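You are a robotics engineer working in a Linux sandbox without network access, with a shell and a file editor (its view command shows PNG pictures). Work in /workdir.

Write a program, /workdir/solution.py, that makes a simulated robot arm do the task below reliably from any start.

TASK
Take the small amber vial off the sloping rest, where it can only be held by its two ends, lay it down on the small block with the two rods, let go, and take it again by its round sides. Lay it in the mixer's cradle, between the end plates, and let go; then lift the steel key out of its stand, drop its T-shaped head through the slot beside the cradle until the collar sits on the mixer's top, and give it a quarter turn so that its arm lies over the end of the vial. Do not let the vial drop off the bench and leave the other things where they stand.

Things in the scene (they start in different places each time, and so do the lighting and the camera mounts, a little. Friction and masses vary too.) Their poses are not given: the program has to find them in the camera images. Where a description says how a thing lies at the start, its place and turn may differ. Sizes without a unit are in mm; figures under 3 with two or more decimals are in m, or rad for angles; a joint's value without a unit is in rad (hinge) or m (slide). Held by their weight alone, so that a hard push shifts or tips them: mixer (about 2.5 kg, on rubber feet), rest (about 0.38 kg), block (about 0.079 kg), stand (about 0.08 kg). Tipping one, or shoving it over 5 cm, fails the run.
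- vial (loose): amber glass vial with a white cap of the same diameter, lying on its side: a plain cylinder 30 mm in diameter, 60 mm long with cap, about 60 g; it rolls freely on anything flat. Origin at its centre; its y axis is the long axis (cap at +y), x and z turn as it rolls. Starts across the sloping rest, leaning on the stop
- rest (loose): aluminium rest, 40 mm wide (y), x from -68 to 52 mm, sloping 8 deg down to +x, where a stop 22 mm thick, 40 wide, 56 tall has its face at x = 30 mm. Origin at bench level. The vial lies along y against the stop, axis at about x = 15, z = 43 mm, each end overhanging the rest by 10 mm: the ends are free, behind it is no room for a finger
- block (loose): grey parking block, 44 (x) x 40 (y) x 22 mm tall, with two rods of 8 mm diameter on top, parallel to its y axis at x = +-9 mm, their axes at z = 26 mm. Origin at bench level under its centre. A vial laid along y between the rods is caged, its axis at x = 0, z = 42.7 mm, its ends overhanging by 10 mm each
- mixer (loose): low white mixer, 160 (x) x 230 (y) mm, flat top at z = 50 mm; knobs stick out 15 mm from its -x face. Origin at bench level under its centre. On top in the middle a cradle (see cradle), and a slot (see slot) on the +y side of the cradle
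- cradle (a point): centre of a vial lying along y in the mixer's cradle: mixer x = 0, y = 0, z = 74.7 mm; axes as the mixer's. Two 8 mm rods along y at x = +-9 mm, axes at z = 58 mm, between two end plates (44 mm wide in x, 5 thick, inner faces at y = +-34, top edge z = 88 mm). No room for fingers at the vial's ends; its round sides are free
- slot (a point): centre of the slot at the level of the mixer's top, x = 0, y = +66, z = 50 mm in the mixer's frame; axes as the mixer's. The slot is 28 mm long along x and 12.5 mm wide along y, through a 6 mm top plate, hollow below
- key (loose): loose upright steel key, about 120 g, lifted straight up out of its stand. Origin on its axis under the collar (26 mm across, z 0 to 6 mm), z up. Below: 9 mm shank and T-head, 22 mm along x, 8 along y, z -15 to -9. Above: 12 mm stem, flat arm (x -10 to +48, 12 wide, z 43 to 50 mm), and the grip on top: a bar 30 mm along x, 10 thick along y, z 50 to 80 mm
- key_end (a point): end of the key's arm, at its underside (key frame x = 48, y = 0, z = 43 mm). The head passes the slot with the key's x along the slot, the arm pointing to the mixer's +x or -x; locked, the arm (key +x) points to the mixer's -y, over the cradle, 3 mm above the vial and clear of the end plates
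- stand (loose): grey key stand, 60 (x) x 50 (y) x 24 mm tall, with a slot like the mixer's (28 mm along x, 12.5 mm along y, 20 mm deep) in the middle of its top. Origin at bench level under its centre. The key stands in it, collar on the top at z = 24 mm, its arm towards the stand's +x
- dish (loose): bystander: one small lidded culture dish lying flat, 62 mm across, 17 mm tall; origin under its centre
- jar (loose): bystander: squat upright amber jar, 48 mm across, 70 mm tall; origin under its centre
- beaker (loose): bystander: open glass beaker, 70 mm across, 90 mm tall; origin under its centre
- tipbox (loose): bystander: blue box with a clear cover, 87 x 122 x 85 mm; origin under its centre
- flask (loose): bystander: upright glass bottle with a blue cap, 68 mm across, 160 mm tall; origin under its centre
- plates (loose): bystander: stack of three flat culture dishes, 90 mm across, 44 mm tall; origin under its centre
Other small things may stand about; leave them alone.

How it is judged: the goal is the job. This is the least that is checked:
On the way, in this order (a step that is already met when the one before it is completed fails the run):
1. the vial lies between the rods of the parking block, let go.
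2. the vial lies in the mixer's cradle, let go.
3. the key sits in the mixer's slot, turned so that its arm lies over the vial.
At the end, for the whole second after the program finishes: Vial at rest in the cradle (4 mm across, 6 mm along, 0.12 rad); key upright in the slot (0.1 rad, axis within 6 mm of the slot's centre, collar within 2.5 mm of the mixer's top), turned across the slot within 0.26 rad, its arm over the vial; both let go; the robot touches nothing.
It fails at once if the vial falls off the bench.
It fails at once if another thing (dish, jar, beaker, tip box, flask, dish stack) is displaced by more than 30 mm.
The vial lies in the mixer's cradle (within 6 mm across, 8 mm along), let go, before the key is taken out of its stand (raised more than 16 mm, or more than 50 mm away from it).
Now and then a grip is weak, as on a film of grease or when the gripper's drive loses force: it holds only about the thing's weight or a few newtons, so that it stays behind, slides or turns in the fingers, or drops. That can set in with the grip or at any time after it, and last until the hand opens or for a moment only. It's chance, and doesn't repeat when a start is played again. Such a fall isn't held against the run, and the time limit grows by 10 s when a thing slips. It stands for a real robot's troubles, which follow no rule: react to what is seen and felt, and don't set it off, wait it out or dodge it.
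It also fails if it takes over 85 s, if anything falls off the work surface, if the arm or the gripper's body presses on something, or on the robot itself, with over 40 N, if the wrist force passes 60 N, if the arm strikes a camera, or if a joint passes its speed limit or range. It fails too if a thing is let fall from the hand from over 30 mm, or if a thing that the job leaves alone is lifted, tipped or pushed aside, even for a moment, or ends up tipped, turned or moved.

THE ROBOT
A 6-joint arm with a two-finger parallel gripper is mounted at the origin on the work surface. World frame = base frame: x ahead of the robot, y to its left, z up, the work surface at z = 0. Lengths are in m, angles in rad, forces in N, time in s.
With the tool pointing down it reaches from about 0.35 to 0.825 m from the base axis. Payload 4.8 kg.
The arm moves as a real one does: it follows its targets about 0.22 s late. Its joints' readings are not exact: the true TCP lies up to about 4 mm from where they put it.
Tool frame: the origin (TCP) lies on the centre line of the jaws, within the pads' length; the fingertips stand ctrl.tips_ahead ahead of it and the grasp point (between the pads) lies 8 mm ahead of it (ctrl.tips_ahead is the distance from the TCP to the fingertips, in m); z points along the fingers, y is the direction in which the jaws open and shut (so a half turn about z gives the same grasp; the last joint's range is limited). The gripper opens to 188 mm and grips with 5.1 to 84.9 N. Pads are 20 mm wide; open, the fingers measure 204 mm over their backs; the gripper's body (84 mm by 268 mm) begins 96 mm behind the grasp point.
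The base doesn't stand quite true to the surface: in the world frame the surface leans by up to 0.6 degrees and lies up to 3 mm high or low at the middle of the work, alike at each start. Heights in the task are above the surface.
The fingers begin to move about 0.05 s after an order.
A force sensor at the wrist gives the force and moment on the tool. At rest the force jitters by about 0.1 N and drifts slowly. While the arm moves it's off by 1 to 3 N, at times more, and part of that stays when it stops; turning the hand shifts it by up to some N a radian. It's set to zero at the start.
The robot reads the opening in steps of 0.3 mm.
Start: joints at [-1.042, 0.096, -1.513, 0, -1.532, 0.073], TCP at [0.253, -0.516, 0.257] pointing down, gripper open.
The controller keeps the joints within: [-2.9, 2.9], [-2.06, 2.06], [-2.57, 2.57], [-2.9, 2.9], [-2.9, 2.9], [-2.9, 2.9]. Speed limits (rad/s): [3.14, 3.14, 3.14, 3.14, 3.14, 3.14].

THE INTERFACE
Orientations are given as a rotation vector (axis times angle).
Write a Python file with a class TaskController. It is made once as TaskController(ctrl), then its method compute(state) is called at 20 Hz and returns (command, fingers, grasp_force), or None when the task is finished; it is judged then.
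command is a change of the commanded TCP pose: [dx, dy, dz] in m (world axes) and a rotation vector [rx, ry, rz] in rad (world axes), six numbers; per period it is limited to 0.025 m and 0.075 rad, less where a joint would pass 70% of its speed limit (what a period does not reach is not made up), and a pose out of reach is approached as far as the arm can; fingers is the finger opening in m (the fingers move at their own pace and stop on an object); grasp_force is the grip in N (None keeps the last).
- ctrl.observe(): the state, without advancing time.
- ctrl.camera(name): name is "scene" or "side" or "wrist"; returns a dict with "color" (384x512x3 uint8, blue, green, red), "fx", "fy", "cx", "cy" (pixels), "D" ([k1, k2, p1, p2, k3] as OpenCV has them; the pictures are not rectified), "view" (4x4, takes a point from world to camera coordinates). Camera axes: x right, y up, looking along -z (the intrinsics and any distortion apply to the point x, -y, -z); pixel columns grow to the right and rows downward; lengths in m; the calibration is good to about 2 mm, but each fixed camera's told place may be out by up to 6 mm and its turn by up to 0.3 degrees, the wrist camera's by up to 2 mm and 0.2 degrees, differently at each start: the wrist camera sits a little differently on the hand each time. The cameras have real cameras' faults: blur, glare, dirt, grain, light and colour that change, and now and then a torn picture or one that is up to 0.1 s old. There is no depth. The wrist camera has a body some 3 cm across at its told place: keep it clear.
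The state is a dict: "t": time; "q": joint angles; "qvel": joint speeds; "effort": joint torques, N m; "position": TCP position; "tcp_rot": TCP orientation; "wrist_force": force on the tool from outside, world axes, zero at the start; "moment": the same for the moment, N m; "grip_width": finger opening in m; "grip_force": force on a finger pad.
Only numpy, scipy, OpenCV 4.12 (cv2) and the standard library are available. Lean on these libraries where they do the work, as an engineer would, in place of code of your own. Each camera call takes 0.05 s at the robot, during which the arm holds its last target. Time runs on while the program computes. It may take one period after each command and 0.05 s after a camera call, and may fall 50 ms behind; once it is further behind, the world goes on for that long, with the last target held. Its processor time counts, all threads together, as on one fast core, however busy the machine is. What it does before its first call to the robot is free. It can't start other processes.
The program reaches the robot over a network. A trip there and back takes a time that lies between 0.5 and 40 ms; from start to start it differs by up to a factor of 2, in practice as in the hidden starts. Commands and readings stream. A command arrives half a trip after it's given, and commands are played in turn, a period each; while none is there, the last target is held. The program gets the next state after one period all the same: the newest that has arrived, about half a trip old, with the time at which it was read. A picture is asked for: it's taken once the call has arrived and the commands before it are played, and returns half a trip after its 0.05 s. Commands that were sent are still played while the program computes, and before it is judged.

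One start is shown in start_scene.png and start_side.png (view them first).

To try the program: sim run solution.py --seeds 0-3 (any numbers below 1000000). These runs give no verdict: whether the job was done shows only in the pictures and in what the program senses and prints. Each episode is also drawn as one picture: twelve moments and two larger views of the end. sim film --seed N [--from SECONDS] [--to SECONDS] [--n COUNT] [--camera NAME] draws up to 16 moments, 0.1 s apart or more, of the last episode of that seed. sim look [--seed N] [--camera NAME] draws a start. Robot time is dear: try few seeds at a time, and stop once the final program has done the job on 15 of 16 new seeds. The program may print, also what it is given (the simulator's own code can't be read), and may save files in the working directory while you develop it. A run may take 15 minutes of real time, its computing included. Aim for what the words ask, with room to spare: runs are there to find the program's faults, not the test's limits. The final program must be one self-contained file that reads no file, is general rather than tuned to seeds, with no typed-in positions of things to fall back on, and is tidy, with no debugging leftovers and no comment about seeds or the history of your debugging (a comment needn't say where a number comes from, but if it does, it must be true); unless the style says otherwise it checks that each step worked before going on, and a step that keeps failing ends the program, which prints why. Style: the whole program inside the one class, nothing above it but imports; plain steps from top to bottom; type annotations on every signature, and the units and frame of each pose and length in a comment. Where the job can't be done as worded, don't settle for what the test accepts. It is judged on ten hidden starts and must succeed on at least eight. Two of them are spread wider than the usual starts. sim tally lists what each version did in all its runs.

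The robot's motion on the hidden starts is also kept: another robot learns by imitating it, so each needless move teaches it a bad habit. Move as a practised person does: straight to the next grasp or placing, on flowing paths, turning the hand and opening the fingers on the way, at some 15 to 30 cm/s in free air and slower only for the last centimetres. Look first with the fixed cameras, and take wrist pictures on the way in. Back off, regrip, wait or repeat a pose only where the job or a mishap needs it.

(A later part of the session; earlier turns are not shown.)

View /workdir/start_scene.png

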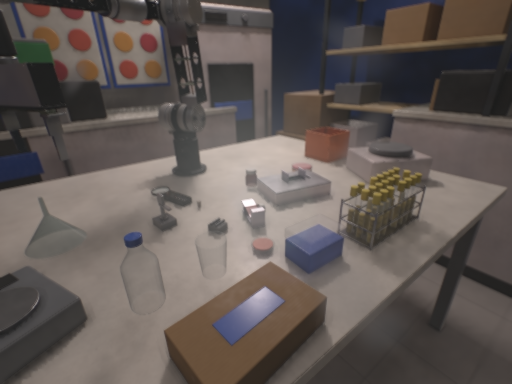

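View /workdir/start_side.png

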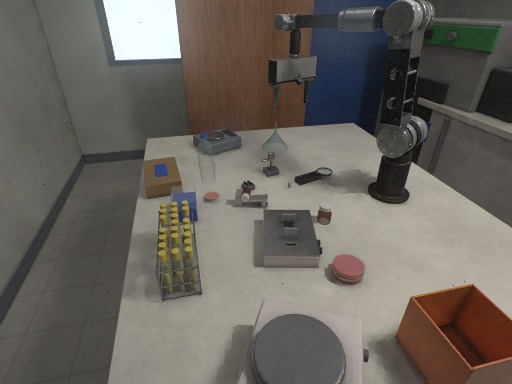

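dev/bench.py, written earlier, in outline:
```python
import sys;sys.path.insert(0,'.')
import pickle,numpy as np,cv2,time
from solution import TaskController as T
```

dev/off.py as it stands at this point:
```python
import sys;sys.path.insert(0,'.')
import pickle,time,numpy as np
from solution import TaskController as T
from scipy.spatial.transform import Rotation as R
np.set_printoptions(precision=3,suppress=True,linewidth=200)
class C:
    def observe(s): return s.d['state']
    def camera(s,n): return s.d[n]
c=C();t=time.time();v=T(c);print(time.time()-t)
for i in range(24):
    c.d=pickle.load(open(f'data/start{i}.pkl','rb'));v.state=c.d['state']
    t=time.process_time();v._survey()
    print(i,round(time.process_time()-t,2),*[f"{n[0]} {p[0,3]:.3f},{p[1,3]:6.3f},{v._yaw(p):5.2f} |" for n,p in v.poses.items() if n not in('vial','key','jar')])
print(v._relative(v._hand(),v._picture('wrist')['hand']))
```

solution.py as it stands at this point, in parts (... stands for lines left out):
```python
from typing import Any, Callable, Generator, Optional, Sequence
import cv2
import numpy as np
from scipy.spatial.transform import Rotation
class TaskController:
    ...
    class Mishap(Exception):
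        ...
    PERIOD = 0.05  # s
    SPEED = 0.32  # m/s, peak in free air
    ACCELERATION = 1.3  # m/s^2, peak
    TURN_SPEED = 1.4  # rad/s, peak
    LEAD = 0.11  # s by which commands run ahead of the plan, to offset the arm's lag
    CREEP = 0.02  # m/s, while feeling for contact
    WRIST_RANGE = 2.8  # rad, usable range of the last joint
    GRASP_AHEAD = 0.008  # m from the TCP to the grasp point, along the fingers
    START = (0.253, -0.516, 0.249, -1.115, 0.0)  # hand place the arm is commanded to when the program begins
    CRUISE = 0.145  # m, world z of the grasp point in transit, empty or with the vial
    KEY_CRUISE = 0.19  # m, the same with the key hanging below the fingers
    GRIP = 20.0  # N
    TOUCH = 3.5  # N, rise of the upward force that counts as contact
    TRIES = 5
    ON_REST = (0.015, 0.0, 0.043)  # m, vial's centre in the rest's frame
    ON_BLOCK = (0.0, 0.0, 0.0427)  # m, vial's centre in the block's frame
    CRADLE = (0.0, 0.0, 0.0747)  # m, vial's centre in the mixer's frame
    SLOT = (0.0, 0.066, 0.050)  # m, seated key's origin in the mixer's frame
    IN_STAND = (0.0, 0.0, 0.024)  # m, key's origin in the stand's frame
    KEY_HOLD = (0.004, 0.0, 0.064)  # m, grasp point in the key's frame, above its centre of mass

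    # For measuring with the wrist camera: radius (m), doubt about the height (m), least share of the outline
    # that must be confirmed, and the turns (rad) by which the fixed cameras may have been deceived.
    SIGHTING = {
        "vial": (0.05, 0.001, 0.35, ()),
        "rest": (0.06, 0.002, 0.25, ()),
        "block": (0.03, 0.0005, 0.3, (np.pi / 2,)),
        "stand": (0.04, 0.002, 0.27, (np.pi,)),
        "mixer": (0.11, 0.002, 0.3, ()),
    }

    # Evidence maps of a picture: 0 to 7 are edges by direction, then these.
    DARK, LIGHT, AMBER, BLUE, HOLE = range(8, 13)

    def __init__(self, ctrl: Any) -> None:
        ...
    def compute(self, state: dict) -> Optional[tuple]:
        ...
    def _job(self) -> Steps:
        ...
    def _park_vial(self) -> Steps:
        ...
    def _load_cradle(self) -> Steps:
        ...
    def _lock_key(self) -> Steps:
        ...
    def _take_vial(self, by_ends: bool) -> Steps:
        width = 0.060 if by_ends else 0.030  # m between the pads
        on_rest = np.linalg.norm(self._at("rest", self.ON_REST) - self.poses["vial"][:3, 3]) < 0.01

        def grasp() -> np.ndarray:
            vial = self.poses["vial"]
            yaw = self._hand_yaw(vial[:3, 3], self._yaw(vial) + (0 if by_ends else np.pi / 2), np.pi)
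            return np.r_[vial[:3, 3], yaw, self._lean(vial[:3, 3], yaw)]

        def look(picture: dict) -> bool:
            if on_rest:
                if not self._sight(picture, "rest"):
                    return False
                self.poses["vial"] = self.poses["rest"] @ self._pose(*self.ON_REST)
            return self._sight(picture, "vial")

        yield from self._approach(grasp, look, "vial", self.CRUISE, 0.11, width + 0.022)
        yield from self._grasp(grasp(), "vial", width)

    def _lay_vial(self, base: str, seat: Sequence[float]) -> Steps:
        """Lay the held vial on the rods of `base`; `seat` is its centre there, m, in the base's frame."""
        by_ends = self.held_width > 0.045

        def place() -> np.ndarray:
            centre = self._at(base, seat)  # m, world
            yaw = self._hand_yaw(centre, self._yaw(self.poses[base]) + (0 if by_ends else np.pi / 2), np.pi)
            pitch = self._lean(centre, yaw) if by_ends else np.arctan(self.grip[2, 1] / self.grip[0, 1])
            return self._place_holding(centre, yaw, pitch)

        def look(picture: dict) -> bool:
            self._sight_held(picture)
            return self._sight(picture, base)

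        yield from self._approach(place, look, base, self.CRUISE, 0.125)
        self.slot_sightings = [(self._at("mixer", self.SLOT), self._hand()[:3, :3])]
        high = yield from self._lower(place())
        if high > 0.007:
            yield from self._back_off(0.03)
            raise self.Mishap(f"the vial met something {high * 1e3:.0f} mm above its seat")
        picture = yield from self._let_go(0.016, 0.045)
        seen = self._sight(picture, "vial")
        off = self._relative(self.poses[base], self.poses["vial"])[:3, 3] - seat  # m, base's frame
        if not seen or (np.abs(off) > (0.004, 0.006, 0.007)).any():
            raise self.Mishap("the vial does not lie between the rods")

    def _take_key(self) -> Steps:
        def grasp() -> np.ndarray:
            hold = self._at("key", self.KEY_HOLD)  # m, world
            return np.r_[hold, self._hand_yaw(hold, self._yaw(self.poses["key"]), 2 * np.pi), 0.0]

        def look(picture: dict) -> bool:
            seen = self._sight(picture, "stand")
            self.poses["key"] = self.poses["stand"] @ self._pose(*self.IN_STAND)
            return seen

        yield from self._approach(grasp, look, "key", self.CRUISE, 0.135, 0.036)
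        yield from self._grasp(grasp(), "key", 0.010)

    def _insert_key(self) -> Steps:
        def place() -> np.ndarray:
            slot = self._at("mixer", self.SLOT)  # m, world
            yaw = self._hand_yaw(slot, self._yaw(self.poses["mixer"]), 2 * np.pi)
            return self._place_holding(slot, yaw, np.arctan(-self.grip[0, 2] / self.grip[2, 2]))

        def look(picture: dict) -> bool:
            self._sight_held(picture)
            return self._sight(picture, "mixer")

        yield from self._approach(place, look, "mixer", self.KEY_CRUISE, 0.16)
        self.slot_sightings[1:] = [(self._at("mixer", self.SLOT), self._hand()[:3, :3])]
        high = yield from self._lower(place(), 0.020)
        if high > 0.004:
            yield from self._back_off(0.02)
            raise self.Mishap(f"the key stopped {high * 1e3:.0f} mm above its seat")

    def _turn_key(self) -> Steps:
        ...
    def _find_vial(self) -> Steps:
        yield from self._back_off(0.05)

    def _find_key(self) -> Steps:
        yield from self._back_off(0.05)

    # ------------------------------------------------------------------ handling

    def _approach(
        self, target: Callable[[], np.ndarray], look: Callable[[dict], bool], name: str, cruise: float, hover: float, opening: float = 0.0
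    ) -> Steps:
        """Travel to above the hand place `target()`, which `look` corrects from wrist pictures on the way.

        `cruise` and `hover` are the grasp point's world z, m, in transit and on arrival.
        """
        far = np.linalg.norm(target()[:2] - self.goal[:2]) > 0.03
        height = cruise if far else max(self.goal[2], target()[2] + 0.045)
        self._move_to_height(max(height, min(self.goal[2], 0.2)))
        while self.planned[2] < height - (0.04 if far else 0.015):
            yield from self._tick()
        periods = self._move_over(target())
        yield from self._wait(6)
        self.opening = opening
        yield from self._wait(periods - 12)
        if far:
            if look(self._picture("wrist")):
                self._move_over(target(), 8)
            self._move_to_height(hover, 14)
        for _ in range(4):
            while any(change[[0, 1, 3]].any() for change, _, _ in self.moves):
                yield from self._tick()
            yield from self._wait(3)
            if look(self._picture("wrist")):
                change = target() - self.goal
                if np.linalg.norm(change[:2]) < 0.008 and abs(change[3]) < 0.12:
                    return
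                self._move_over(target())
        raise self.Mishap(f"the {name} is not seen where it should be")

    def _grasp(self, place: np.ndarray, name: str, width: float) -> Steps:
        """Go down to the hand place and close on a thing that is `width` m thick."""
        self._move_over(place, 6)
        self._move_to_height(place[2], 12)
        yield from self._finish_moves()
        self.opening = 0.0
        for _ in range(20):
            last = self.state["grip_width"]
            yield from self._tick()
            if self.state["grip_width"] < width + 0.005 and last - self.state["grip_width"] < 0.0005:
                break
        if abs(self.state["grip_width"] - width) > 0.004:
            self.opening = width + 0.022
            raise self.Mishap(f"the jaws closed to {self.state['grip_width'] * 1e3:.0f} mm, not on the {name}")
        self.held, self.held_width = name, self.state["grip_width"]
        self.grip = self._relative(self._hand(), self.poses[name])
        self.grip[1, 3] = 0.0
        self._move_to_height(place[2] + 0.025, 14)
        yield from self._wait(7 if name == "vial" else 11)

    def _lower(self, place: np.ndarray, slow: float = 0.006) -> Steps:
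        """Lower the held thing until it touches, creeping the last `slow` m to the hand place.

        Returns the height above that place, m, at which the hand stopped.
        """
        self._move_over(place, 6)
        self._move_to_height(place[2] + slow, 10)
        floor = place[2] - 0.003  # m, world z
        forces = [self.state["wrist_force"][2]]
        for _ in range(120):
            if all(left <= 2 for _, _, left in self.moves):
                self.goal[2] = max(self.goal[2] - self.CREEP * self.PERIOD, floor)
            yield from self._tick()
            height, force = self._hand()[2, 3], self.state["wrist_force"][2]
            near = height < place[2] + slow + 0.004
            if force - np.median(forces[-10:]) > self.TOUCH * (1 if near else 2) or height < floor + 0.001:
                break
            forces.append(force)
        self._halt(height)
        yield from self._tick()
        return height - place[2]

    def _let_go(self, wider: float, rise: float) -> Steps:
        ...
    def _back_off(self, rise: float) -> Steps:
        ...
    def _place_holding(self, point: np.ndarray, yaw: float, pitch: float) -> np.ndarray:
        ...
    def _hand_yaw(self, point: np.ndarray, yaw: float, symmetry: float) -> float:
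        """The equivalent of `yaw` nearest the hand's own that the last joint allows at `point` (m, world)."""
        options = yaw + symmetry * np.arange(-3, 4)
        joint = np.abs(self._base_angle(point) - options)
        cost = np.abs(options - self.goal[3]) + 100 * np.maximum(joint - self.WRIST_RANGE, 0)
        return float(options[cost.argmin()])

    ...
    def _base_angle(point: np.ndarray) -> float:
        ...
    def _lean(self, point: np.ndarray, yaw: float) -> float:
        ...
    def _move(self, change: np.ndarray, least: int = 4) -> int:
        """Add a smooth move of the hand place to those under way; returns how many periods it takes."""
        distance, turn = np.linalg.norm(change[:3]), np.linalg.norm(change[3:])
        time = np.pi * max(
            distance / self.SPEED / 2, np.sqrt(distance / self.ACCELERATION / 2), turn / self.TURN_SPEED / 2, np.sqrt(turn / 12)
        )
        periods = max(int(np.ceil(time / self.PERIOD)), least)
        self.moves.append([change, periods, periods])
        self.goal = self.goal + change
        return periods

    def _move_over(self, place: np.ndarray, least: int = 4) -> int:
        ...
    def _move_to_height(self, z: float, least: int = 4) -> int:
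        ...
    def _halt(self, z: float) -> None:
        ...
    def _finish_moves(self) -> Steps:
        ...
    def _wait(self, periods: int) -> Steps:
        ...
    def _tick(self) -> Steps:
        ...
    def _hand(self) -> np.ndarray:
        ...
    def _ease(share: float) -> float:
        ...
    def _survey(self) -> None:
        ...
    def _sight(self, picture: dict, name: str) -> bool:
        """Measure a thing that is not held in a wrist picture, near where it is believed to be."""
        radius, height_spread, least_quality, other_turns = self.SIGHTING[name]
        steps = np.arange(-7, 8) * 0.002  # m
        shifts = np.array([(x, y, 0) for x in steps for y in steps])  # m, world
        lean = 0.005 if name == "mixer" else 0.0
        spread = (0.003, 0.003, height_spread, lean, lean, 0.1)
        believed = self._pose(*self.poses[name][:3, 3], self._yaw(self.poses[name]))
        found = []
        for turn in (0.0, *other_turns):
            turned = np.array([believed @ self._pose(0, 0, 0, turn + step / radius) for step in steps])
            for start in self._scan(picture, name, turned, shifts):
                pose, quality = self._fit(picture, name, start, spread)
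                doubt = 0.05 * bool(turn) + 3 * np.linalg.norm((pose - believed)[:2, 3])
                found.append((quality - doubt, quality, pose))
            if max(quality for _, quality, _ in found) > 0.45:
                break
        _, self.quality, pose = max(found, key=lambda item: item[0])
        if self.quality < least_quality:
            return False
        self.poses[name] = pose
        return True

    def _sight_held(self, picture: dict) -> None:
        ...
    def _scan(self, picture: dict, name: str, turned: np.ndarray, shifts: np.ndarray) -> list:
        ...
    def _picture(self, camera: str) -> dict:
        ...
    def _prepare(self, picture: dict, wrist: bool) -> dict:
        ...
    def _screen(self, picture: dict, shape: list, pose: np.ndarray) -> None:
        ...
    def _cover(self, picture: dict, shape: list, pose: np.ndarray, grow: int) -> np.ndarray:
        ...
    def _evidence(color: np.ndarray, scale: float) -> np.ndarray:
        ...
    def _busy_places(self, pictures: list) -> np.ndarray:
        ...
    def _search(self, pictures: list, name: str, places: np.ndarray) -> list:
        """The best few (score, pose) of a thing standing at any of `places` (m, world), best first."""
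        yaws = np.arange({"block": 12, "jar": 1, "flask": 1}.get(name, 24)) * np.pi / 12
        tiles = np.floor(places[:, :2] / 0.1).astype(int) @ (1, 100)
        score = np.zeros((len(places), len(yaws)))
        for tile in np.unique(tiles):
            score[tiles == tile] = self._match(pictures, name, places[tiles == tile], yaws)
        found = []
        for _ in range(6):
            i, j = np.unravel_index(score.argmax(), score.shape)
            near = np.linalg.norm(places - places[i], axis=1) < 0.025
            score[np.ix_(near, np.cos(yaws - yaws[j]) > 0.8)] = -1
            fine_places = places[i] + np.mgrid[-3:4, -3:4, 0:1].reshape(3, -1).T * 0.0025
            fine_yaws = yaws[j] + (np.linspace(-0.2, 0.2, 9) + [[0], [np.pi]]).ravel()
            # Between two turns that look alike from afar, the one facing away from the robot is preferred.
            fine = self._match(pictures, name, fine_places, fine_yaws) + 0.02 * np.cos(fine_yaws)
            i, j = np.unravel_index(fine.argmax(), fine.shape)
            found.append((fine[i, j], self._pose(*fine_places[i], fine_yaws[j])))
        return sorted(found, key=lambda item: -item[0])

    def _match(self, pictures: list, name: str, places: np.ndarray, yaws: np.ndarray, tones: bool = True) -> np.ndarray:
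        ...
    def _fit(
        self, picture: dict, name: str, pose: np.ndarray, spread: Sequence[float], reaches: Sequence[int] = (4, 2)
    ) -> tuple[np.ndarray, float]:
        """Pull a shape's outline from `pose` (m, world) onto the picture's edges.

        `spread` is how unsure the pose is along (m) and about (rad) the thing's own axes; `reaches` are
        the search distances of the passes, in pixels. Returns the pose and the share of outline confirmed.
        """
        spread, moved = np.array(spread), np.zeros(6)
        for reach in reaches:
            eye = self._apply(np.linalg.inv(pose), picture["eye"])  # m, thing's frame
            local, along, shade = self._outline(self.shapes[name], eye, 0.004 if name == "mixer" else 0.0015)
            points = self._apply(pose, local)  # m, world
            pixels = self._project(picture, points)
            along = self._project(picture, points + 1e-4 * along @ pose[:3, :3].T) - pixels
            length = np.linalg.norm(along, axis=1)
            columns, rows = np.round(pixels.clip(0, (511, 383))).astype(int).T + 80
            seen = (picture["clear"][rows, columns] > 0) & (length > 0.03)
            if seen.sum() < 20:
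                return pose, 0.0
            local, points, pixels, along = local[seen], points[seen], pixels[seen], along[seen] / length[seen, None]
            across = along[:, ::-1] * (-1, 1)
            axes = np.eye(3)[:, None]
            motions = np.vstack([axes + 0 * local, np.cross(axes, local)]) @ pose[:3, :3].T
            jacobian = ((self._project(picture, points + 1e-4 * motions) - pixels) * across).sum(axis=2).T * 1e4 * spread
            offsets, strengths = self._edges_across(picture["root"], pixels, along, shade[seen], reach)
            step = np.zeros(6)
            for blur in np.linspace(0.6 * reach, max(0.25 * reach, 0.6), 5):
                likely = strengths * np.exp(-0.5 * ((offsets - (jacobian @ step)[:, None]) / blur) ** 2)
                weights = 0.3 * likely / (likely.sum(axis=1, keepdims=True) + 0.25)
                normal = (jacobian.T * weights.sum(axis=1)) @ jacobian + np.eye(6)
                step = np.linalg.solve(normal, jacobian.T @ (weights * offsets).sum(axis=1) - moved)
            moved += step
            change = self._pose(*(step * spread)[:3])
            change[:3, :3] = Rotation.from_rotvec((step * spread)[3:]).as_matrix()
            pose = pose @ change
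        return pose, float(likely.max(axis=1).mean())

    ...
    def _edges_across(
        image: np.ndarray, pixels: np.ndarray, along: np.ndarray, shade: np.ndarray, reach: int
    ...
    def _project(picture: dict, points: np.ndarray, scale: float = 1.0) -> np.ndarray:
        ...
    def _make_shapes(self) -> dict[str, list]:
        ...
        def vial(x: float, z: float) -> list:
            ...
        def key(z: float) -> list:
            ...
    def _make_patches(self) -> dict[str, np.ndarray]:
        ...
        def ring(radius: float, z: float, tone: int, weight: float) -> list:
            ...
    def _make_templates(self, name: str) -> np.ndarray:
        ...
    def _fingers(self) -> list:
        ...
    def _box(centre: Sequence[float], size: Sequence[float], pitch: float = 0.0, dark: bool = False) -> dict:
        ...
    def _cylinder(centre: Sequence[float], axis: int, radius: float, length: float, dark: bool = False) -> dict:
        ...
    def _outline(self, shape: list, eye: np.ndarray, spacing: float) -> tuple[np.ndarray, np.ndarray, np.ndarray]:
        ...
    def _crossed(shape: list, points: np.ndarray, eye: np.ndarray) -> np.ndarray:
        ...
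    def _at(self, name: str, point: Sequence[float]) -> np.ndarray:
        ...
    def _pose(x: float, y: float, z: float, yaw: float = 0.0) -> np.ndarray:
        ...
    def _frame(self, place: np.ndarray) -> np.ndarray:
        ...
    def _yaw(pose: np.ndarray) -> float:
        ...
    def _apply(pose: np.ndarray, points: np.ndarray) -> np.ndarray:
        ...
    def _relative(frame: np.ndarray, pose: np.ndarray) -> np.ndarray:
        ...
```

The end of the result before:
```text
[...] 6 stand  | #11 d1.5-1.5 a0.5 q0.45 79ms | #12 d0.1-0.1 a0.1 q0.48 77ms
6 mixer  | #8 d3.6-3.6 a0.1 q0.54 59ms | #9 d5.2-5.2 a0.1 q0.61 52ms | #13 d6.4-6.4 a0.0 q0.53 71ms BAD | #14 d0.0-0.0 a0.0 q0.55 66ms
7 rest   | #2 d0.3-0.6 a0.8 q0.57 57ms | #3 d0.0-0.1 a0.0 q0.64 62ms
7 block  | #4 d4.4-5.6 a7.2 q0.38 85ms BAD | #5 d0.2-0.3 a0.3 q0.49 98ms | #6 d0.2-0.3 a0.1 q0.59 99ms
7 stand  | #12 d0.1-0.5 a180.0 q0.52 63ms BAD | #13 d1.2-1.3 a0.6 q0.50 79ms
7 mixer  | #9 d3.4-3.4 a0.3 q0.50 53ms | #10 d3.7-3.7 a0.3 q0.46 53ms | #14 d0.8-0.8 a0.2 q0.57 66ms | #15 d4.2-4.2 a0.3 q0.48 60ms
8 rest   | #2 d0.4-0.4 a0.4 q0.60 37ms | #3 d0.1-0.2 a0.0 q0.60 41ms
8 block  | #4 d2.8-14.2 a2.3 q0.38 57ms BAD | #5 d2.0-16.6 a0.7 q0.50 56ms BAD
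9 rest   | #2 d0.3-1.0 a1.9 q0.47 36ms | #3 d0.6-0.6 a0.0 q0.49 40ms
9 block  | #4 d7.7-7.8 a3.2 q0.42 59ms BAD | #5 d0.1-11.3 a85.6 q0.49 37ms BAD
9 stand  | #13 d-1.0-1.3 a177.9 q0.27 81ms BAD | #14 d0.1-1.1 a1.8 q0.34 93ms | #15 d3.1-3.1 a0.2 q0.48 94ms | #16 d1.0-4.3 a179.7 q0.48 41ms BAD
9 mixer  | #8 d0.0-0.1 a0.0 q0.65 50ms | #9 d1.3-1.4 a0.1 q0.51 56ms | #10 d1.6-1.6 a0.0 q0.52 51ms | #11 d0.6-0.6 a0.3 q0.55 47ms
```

```bash
cd /workdir; cat > dev/dbg.py <<'E'
import sys;sys.path.insert(0,'dev')
from bench import *
ims=[]
for r,i,x,y,a in ((5,6,405.3,-167.4,-29),(8,4,546.5,-66,-15.3),(8,5,546.5,-66,-15.3),(9,4,None,0,0),(9,5,None,0,0),(7,4,572.7,-275.7,-19.6),(2,5,562,-209.4,1),(6,5,560.5,-318,1.4)):
    d=pickle.load(open(f'runs/{r}.pkl','rb'));p=d['P'][i];pic=prep(p)
    v.held=p['held'];v.grip=p['grip'].copy();v.held_width=p['st']['grip_width'];v._sight_held(pic)
    P=v._pose(x/1e3,y/1e3,0,np.radians(a)) if x else [f for f in d['F'] if f['name']=='block'][0]['pose']
    P,q=v._fit(pic,'block',P,(.003,.003,0,0,0,.1));v.poses['block']=P.copy();v._sight(pic,'block');print(r,i,P[:3,3]*1e3,q,v.poses['block'][:3,3]*1e3,v.quality)
    c=v._project(pic,P[:3,3]+[0,0,.02]).astype(int)-50
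    im=cv2.resize(cv2.convertScaleAbs(p['color'],alpha=190/np.median(p['color'][:200]))[c[1]:c[1]+100,c[0]:c[0]+100],None,fx=4.5,fy=4.5,interpolation=cv2.INTER_CUBIC)
    for Q,ii in ((P,im.copy()),(v.poses['block'],im.copy())):
        l,al,sh=v._outline(v.shapes['block'],v._apply(np.linalg.inv(Q),pic['eye']),.003);w=v._apply(Q,l);u=v._project(pic,w);t=v._project(pic,w+1e-4*al@Q[:3,:3].T)-u;n=t[:,::-1]*(-1,1)/np.linalg.norm(t,axis=1)[:,None]
        for uu,nn,s in zip(u,n,sh):
            a=((uu+.5-c)*4.5).astype(int);cv2.circle(ii,a,1,(0,255,0));cv2.line(ii,a,(a+nn*s*6).astype(int),(0,0,255))
        ims.append(ii)
cv2.imwrite('pics/a.png',np.vstack([np.hstack(ims[i:i+4]) for i in range(0,16,4)]))
E
python3 dev/dbg.py
```

View /workdir/pics/a.png

```text
5 6 [ 406.2 -167.9    0. ] 0.449438577751839 [ 392.6 -160.7    0. ] 0.6397915283972646
8 4 [548.4 -67.9   0. ] 0.3795565655665703 [548.4 -67.5   0. ] 0.37921682331897993
8 5 [548.3 -66.9   0. ] 0.520467231046188 [548.3 -66.9   0. ] 0.5080513051896096
9 4 [ 612.1 -260.3   -0. ] 0.3533771584180384 [ 612.  -260.3   -0.1] 0.3499454996600425
9 5 [ 612.3 -259.7   -0. ] 0.4695212672688041 [ 607.5 -260.1   -0.1] 0.5699787137199382
7 4 [ 575.2 -273.7    0. ] 0.2593480656707869 [ 573.5 -282.4   -0. ] 0.39212542469550954
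2 5 [ 561.7 -209.4    0. ] 0.7166476098386838 [ 561.7 -209.4    0. ] 0.7154716793913595
6 5 [ 559.9 -316.3    0. ] 0.6249050593578571 [ 559.9 -316.3   -0.1] 0.6236243683523219
```

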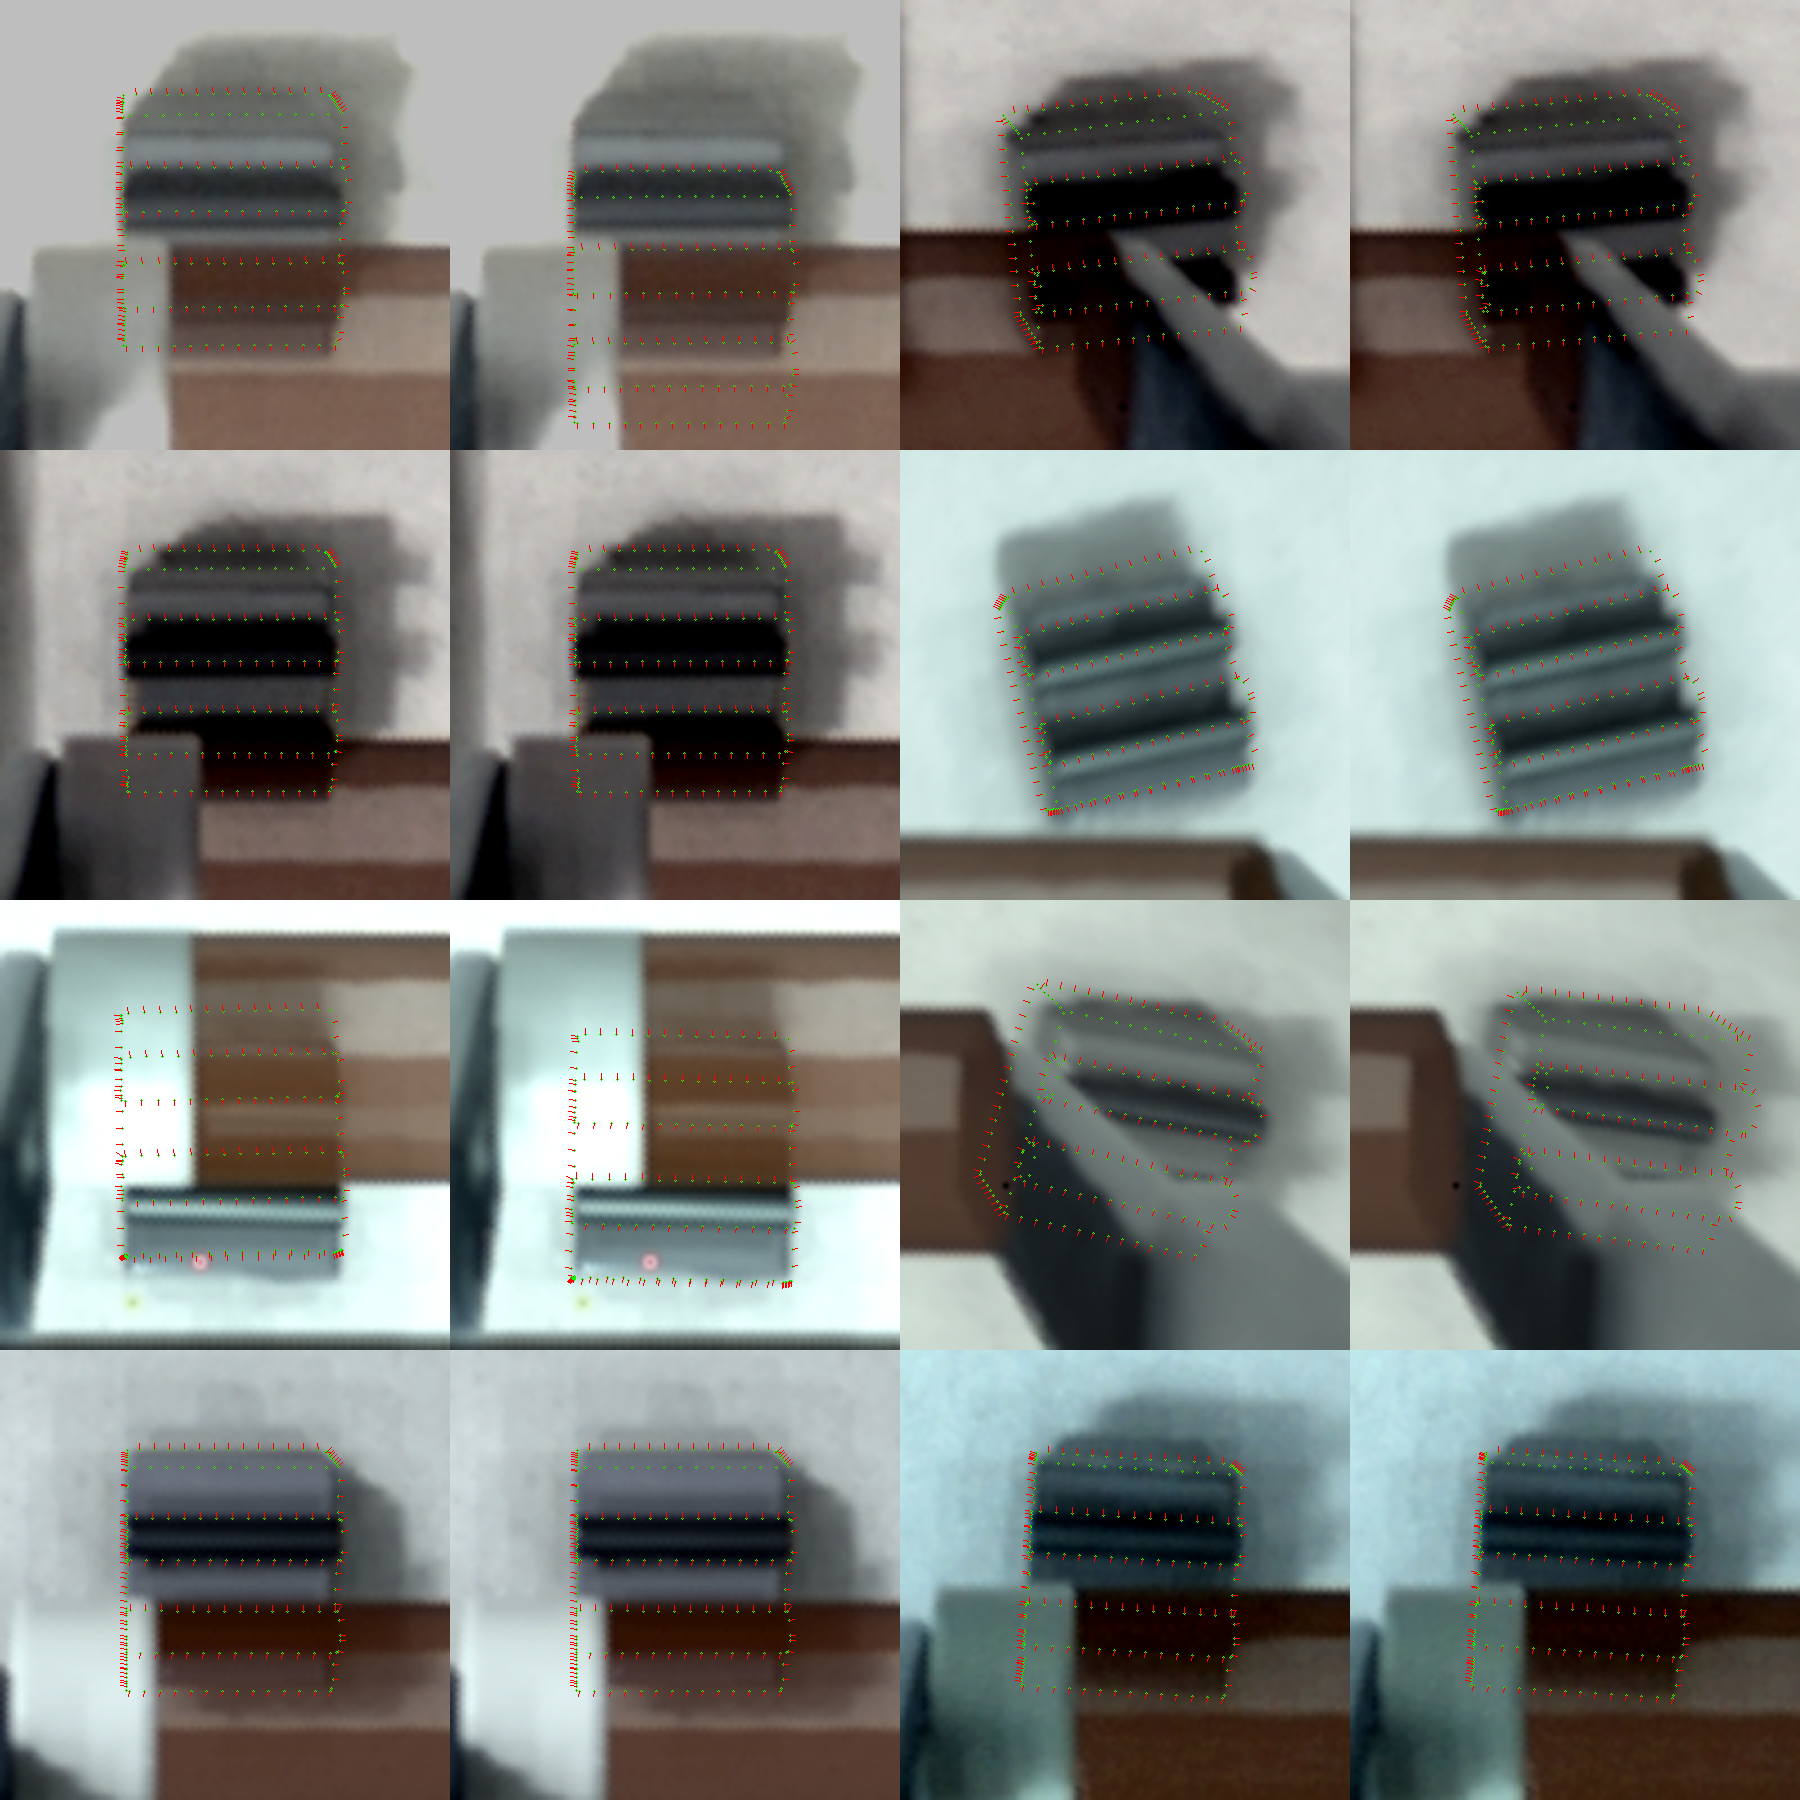

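```bash
cd /workdir; python3 - <<'E'
s=open('solution.py').read()
def rep(a,b):
    global s
    assert a in s,a
    s=s.replace(a,b)
def between(a,b,new):
    global s
    i=s.index(a);j=s.index(b,i)
    s=s[:i]+new+s[j:]
rep('0.27, (np.pi,))','0.27, ())')
rep('''            if max(quality for _, quality, _ in found) > 0.45:
                break
''','')
rep("doubt = 0.05 * bool(turn)","doubt = 0.03 * bool(turn)")
rep("        return pose, float(likely.max(axis=1).mean())",'''        expected = len(seen) * (0.85 if name == "block" else 0.5)
        return pose, float(likely.max(axis=1).sum() / max(seen.sum(), expected))''')
between("    def _approach(","    def _grasp(",'''    def _approach(
        self,
        name: str,
        target: Callable[[], np.ndarray],
        look: Callable[[dict], bool],
        heights: tuple[float, float],
        opening: float = 0.0,
        short: float = 0.0,
    ) -> Steps:
        """Travel to above the hand place `target()`, which `look` corrects from wrist pictures on the way.

        `heights` are the grasp point's world z, m, in transit and on arrival. The jaws go to `opening` m on
        the way, and the hand stops `short` m behind the target, so that the camera sees past a held thing.
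        """

        def above() -> np.ndarray:
            place = target()
            back = short - max(hover - place[2], 0) * np.tan(place[4])  # m, against the hand's x
            return place - back * np.array([np.cos(place[3]), np.sin(place[3]), 0, 0, 0])

        cruise, hover = heights
        far = np.linalg.norm(target()[:2] - self.goal[:2]) > 0.03
        if not far:
            cruise = hover = max(self.goal[2], target()[2] + 0.045)
        self._move_to_height(max(cruise, min(self.goal[2], 0.2)))
        while self.planned[2] < cruise - (0.04 if far else 0.015):
            yield from self._tick()
        periods = self._move_over(above())
        yield from self._wait(min(periods, 6))
        self.opening = opening
        if far:
            yield from self._wait(periods - 11)
            if look(self._picture("wrist")):
                self._move_over(above(), 7)
            self._move_to_height(hover, 14)
        for _ in range(4):
            while any(change[[0, 1, 3, 4]].any() for change, _, _ in self.moves):
                yield from self._tick()
            yield from self._wait(3)
            picture = self._picture("wrist")
            if look(picture):
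                left = self._relative(picture["hand"], self._frame(above()))  # m, hand frame
                if np.linalg.norm(above()[:2] - picture["hand"][:2, 3]) < 0.01 and abs(self._yaw(left)) < 0.12:
                    return
                yield from self._catch_up()
                self._move_over(above())
        raise self.Mishap(f"the {name} is not seen where it should be")

    def _catch_up(self) -> Steps:
        """If the arm rests away from its commanded pose, as after meeting a limit, command on from where it is."""
        if np.linalg.norm(self._hand()[:2, 3] - self.goal[:2]) > 0.005 or abs(self._yaw(self._relative(self._hand(), self.sent))) > 0.05:
            yield from self._finish_moves()
            yield from self._wait(8)
            self.sent = self._hand()

''')
rep('''self._approach(grasp, look, "vial", self.CRUISE, 0.11, width + 0.022)''','''self._approach("vial", grasp, look, (self.CRUISE, 0.11), width + 0.022)''')
rep('''self._approach(place, look, base, self.CRUISE, 0.125)''','''self._approach(base, place, look, (self.CRUISE, 0.13), short=0.018 if by_ends else 0.0)''')
rep('''self._approach(grasp, look, "key", self.CRUISE, 0.135, 0.036)''','''self._approach("key", grasp, look, (self.CRUISE, 0.135), 0.036)''')
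rep('''self._approach(place, look, "mixer", self.KEY_CRUISE, 0.16)''','''self._approach("mixer", place, look, (self.KEY_CRUISE, 0.16))''')
rep('''        self._move_over(place, 6)
        self._move_to_height(place[2] + slow, 10)''','''        self._move_to_height(place[2] + slow, self._move_over(place, 6) + 5)''')
rep('''        self._move_over(place, 6)
        self._move_to_height(place[2], 12)''','''        self._move_to_height(place[2], self._move_over(place, 6) + 6)''')
rep("(0.004, 0.006, 0.007)","(0.006, 0.008, 0.007)")
rep('''        return float(options[cost.argmin()])''','''        if joint[cost.argmin()] > self.WRIST_RANGE + 0.08:
            raise self.Mishap("the wrist cannot turn far enough")
        return float(options[cost.argmin()])''')
rep('''        distance, turn = np.linalg.norm(change[:3]), np.linalg.norm(change[3:])
''','''        swing = self._base_angle(self.goal + change) - self._base_angle(self.goal)  # rad, first joint
        distance, turn = np.linalg.norm(change[:3]), max(np.linalg.norm(change[3:]), 0.75 * abs(change[3] - swing))
''')
rep("+ 0.02 * np.cos(fine_yaws)","+ 0.03 * np.cos(fine_yaws)")
rep('''            found.append((fine[i, j], self._pose(*fine_places[i], fine_yaws[j])))
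        return sorted(found, key=lambda item: -item[0])
''','''            alone = self._bare_around(pictures, fine_places[i]) if name == "block" else 0.0
            found.append((fine[i, j] + 0.5 * alone, self._pose(*fine_places[i], fine_yaws[j])))
        return sorted(found, key=lambda item: -item[0])

    def _bare_around(self, pictures: list, place: np.ndarray) -> float:
        """How light (0 to 1) the bench is all round `place` (m, world); low at the end of a long dark thing."""
        angles = np.arange(24) * np.pi / 12
        ring = place + np.c_[0.045 * np.cos(angles), 0.045 * np.sin(angles), np.full(24, 0.008)]  # m, world
        light = []
        for picture in pictures:
            columns, rows = np.round(self._project(picture, ring).clip(0, (511, 383))).astype(int).T
            light.append(picture["maps"][self.LIGHT, rows, columns])
        return float(np.max(light, axis=0).min())
''')
open('solution.py','w').write(s)
E
cat > dev/off.py <<'E'
import sys;sys.path.insert(0,'.')
import pickle,time,numpy as np,glob
from solution import TaskController as T
class C:
    def observe(s): return s.d['state']
    def camera(s,n): return s.d[n]
c=C();v=T(c);os=v._search;M={}
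def srch(p,n,pl):
    f=os(p,n,pl);far=[s for s,P in f if np.linalg.norm((P-f[0][1])[:2,3])>.035];M[n]=f[0][0]-(far[0] if far else 0);return f
v._search=srch
for i in range(24):
    c.d=pickle.load(open(f'data/start{i}.pkl','rb'));v.state=c.d['state']
    t=time.process_time();v._survey()
    print(i,f'{time.process_time()-t:.2f}',*[f"{n[0]} {p[0,3]:.3f},{p[1,3]:6.3f},{v._yaw(p):5.2f} ({M[n]:.2f})|" for n,p in v.poses.items() if n not in('vial','key','jar')])
E
export OMP_NUM_THREADS=1 OPENBLAS_NUM_THREADS=1; python3 dev/off.py
```

```text
0 0.88 m 0.502, 0.107,-0.26 (0.14)| s 0.440,-0.368,-0.36 (0.76)| r 0.543,-0.109, 0.42 (0.13)| b 0.407,-0.168,-0.42 (0.49)| f 0.645,-0.398, 0.00 (0.04)|
1 0.97 m 0.558, 0.193, 0.21 (0.18)| s 0.627,-0.189, 0.00 (0.12)| r 0.500,-0.006,-0.26 (0.07)| b 0.566,-0.318, 0.00 (0.60)| f 0.645,-0.424, 0.20 (0.28)|
2 0.81 m 0.578, 0.271,-0.21 (0.11)| s 0.496, 0.003, 0.15 (0.14)| r 0.676,-0.119,-0.21 (0.17)| b 0.584,-0.270,-0.26 (0.47)| f 0.650,-0.445, 0.10 (0.12)|
3 0.85 m 0.552, 0.168, 0.05 (0.15)| s 0.458,-0.098, 0.41 (0.85)| r 0.491,-0.336,-0.26 (0.18)| b 0.564,-0.211,-0.05 (0.56)| f 0.677,-0.436,-0.05 (0.13)|
4 0.86 m 0.543, 0.189,-0.21 (0.19)| s 0.593,-0.146,-0.31 (0.80)| r 0.435,-0.021,-0.69 (0.08)| b 0.610,-0.260,-0.16 (0.32)| f 0.634,-0.409, 0.10 (0.01)|
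5 0.73 m 0.492, 0.282,-0.10 (0.14)| s 0.407,-0.192, 0.36 (0.85)| r 0.584, 0.010,-0.36 (0.11)| b 0.548,-0.065,-0.42 (1.54)| f 0.661,-0.409, 0.15 (0.13)|
6 0.93 m 0.532, 0.160,-0.15 (0.23)| s 0.410,-0.141,-0.05 (0.84)| r 0.517,-0.359, 0.05 (0.22)| b 0.498,-0.319,-1.10 (0.01)| f 0.654,-0.427,-0.10 (0.18)|
7 0.99 m 0.506, 0.289,-0.05 (0.12)| s 0.422, 0.012, 0.26 (0.78)| r 0.620,-0.246,-0.26 (0.22)| b 0.549,-0.118, 0.47 (0.29)| f 0.696,-0.460, 0.15 (0.11)|
8 0.97 m 0.497, 0.108,-0.21 (0.13)| s 0.608,-0.218, 0.36 (0.74)| r 0.552,-0.376,-0.84 (0.17)| b 0.500,-0.066, 0.11 (0.29)| f 0.650,-0.462,-0.20 (0.41)|
9 0.79 m 0.646, 0.082, 0.16 (0.11)| s 0.536,-0.354, 0.31 (0.12)| r 0.542,-0.118, 0.47 (0.07)| b 0.507,-0.236,-0.59 (0.05)| f 0.672,-0.427,-0.15 (0.03)|
10 0.86 m 0.589, 0.258,-0.16 (0.17)| s 0.452,-0.024, 0.37 (0.11)| r 0.562,-0.029, 0.84 (0.11)| b 0.578,-0.162,-0.10 (0.50)| f 0.658,-0.421, 0.15 (0.18)|
11 0.90 m 0.525, 0.224, 0.16 (0.12)| s 0.448,-0.099,-0.32 (0.75)| r 0.605,-0.123, 0.05 (0.05)| b 0.538,-0.325,-0.20 (0.50)| f 0.674,-0.442, 0.15 (0.06)|
12 0.91 m 0.487, 0.341,-0.16 (0.16)| s 0.590,-0.009,-0.05 (0.10)| r 0.553,-0.140,-0.64 (0.19)| b 0.476,-0.216,-0.10 (0.57)| f 0.622,-0.454,-0.10 (0.08)|
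13 0.79 m 0.554, 0.331,-0.26 (0.13)| s 0.480,-0.144, 0.46 (0.76)| r 0.642,-0.138, 0.10 (0.08)| b 0.428,-0.030, 0.31 (0.53)| f 0.618,-0.457,-0.20 (0.26)|
14 0.80 m 0.627, 0.156,-0.10 (0.15)| s 0.518,-0.336,-0.10 (0.82)| r 0.413,-0.111,-0.62 (0.21)| b 0.630,-0.219, 0.46 (1.58)| f 0.633,-0.421,-0.05 (0.14)|
15 0.80 m 0.661, 0.141, 0.16 (0.12)| s 0.536,-0.138,-0.06 (0.73)| r 0.566,-0.218, 0.26 (0.14)| b 0.604,-0.314,-0.41 (0.45)| f 0.696,-0.424, 0.00 (0.11)|
16 0.97 m 0.603, 0.209,-0.05 (0.13)| s 0.648,-0.108, 0.52 (0.77)| r 0.528,-0.084, 0.62 (0.15)| b 0.560,-0.204, 0.00 (0.20)| f 0.716,-0.472, 0.10 (0.06)|
17 0.85 m 0.564, 0.163,-0.21 (0.18)| s 0.630,-0.181, 0.16 (0.79)| r 0.510,-0.080, 0.00 (0.14)| b 0.536,-0.342,-0.06 (0.29)| f 0.642,-0.472, 0.00 (0.10)|
18 0.81 m 0.524, 0.201,-0.21 (0.11)| s 0.594,-0.160,-0.52 (0.21)| r 0.433,-0.166, 0.00 (0.05)| b 0.536,-0.030, 1.62 (0.22)| f 0.657,-0.403,-0.15 (0.11)|
19 0.82 m 0.576, 0.262,-0.05 (0.18)| s 0.627,-0.066,-0.47 (0.22)| r 0.500,-0.186, 0.16 (0.16)| b 0.530,-0.099,-0.10 (0.51)| f 0.664,-0.448,-0.10 (0.24)|
20 1.01 m 0.520, 0.179,-0.00 (0.16)| s 0.428,-0.122, 0.26 (0.80)| r 0.599,-0.236, 0.05 (0.17)| b 0.456,-0.254,-0.31 (0.52)| f 0.670,-0.436,-0.15 (0.26)|
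21 0.86 m 0.582, 0.215, 0.10 (0.18)| s 0.526,-0.234, 0.31 (0.81)| r 0.696,-0.006, 0.42 (0.20)| b 0.450,-0.122,-0.47 (0.55)| f 0.618,-0.478, 0.00 (0.20)|
22 1.03 m 0.499, 0.247,-0.21 (0.21)| s 0.560,-0.096,-0.10 (0.88)| r 0.474,-0.294,-0.47 (0.21)| b 0.464,-0.152,-0.16 (0.63)| f 0.650,-0.415, 0.00 (0.14)|
23 1.20 m 0.554, 0.259,-0.21 (0.19)| s 0.432,-0.024, 0.16 (0.85)| r 0.626,-0.210,-0.57 (0.17)| b 0.605,-0.013, 0.16 (0.50)| f 0.656,-0.445, 0.05 (0.18)|
```

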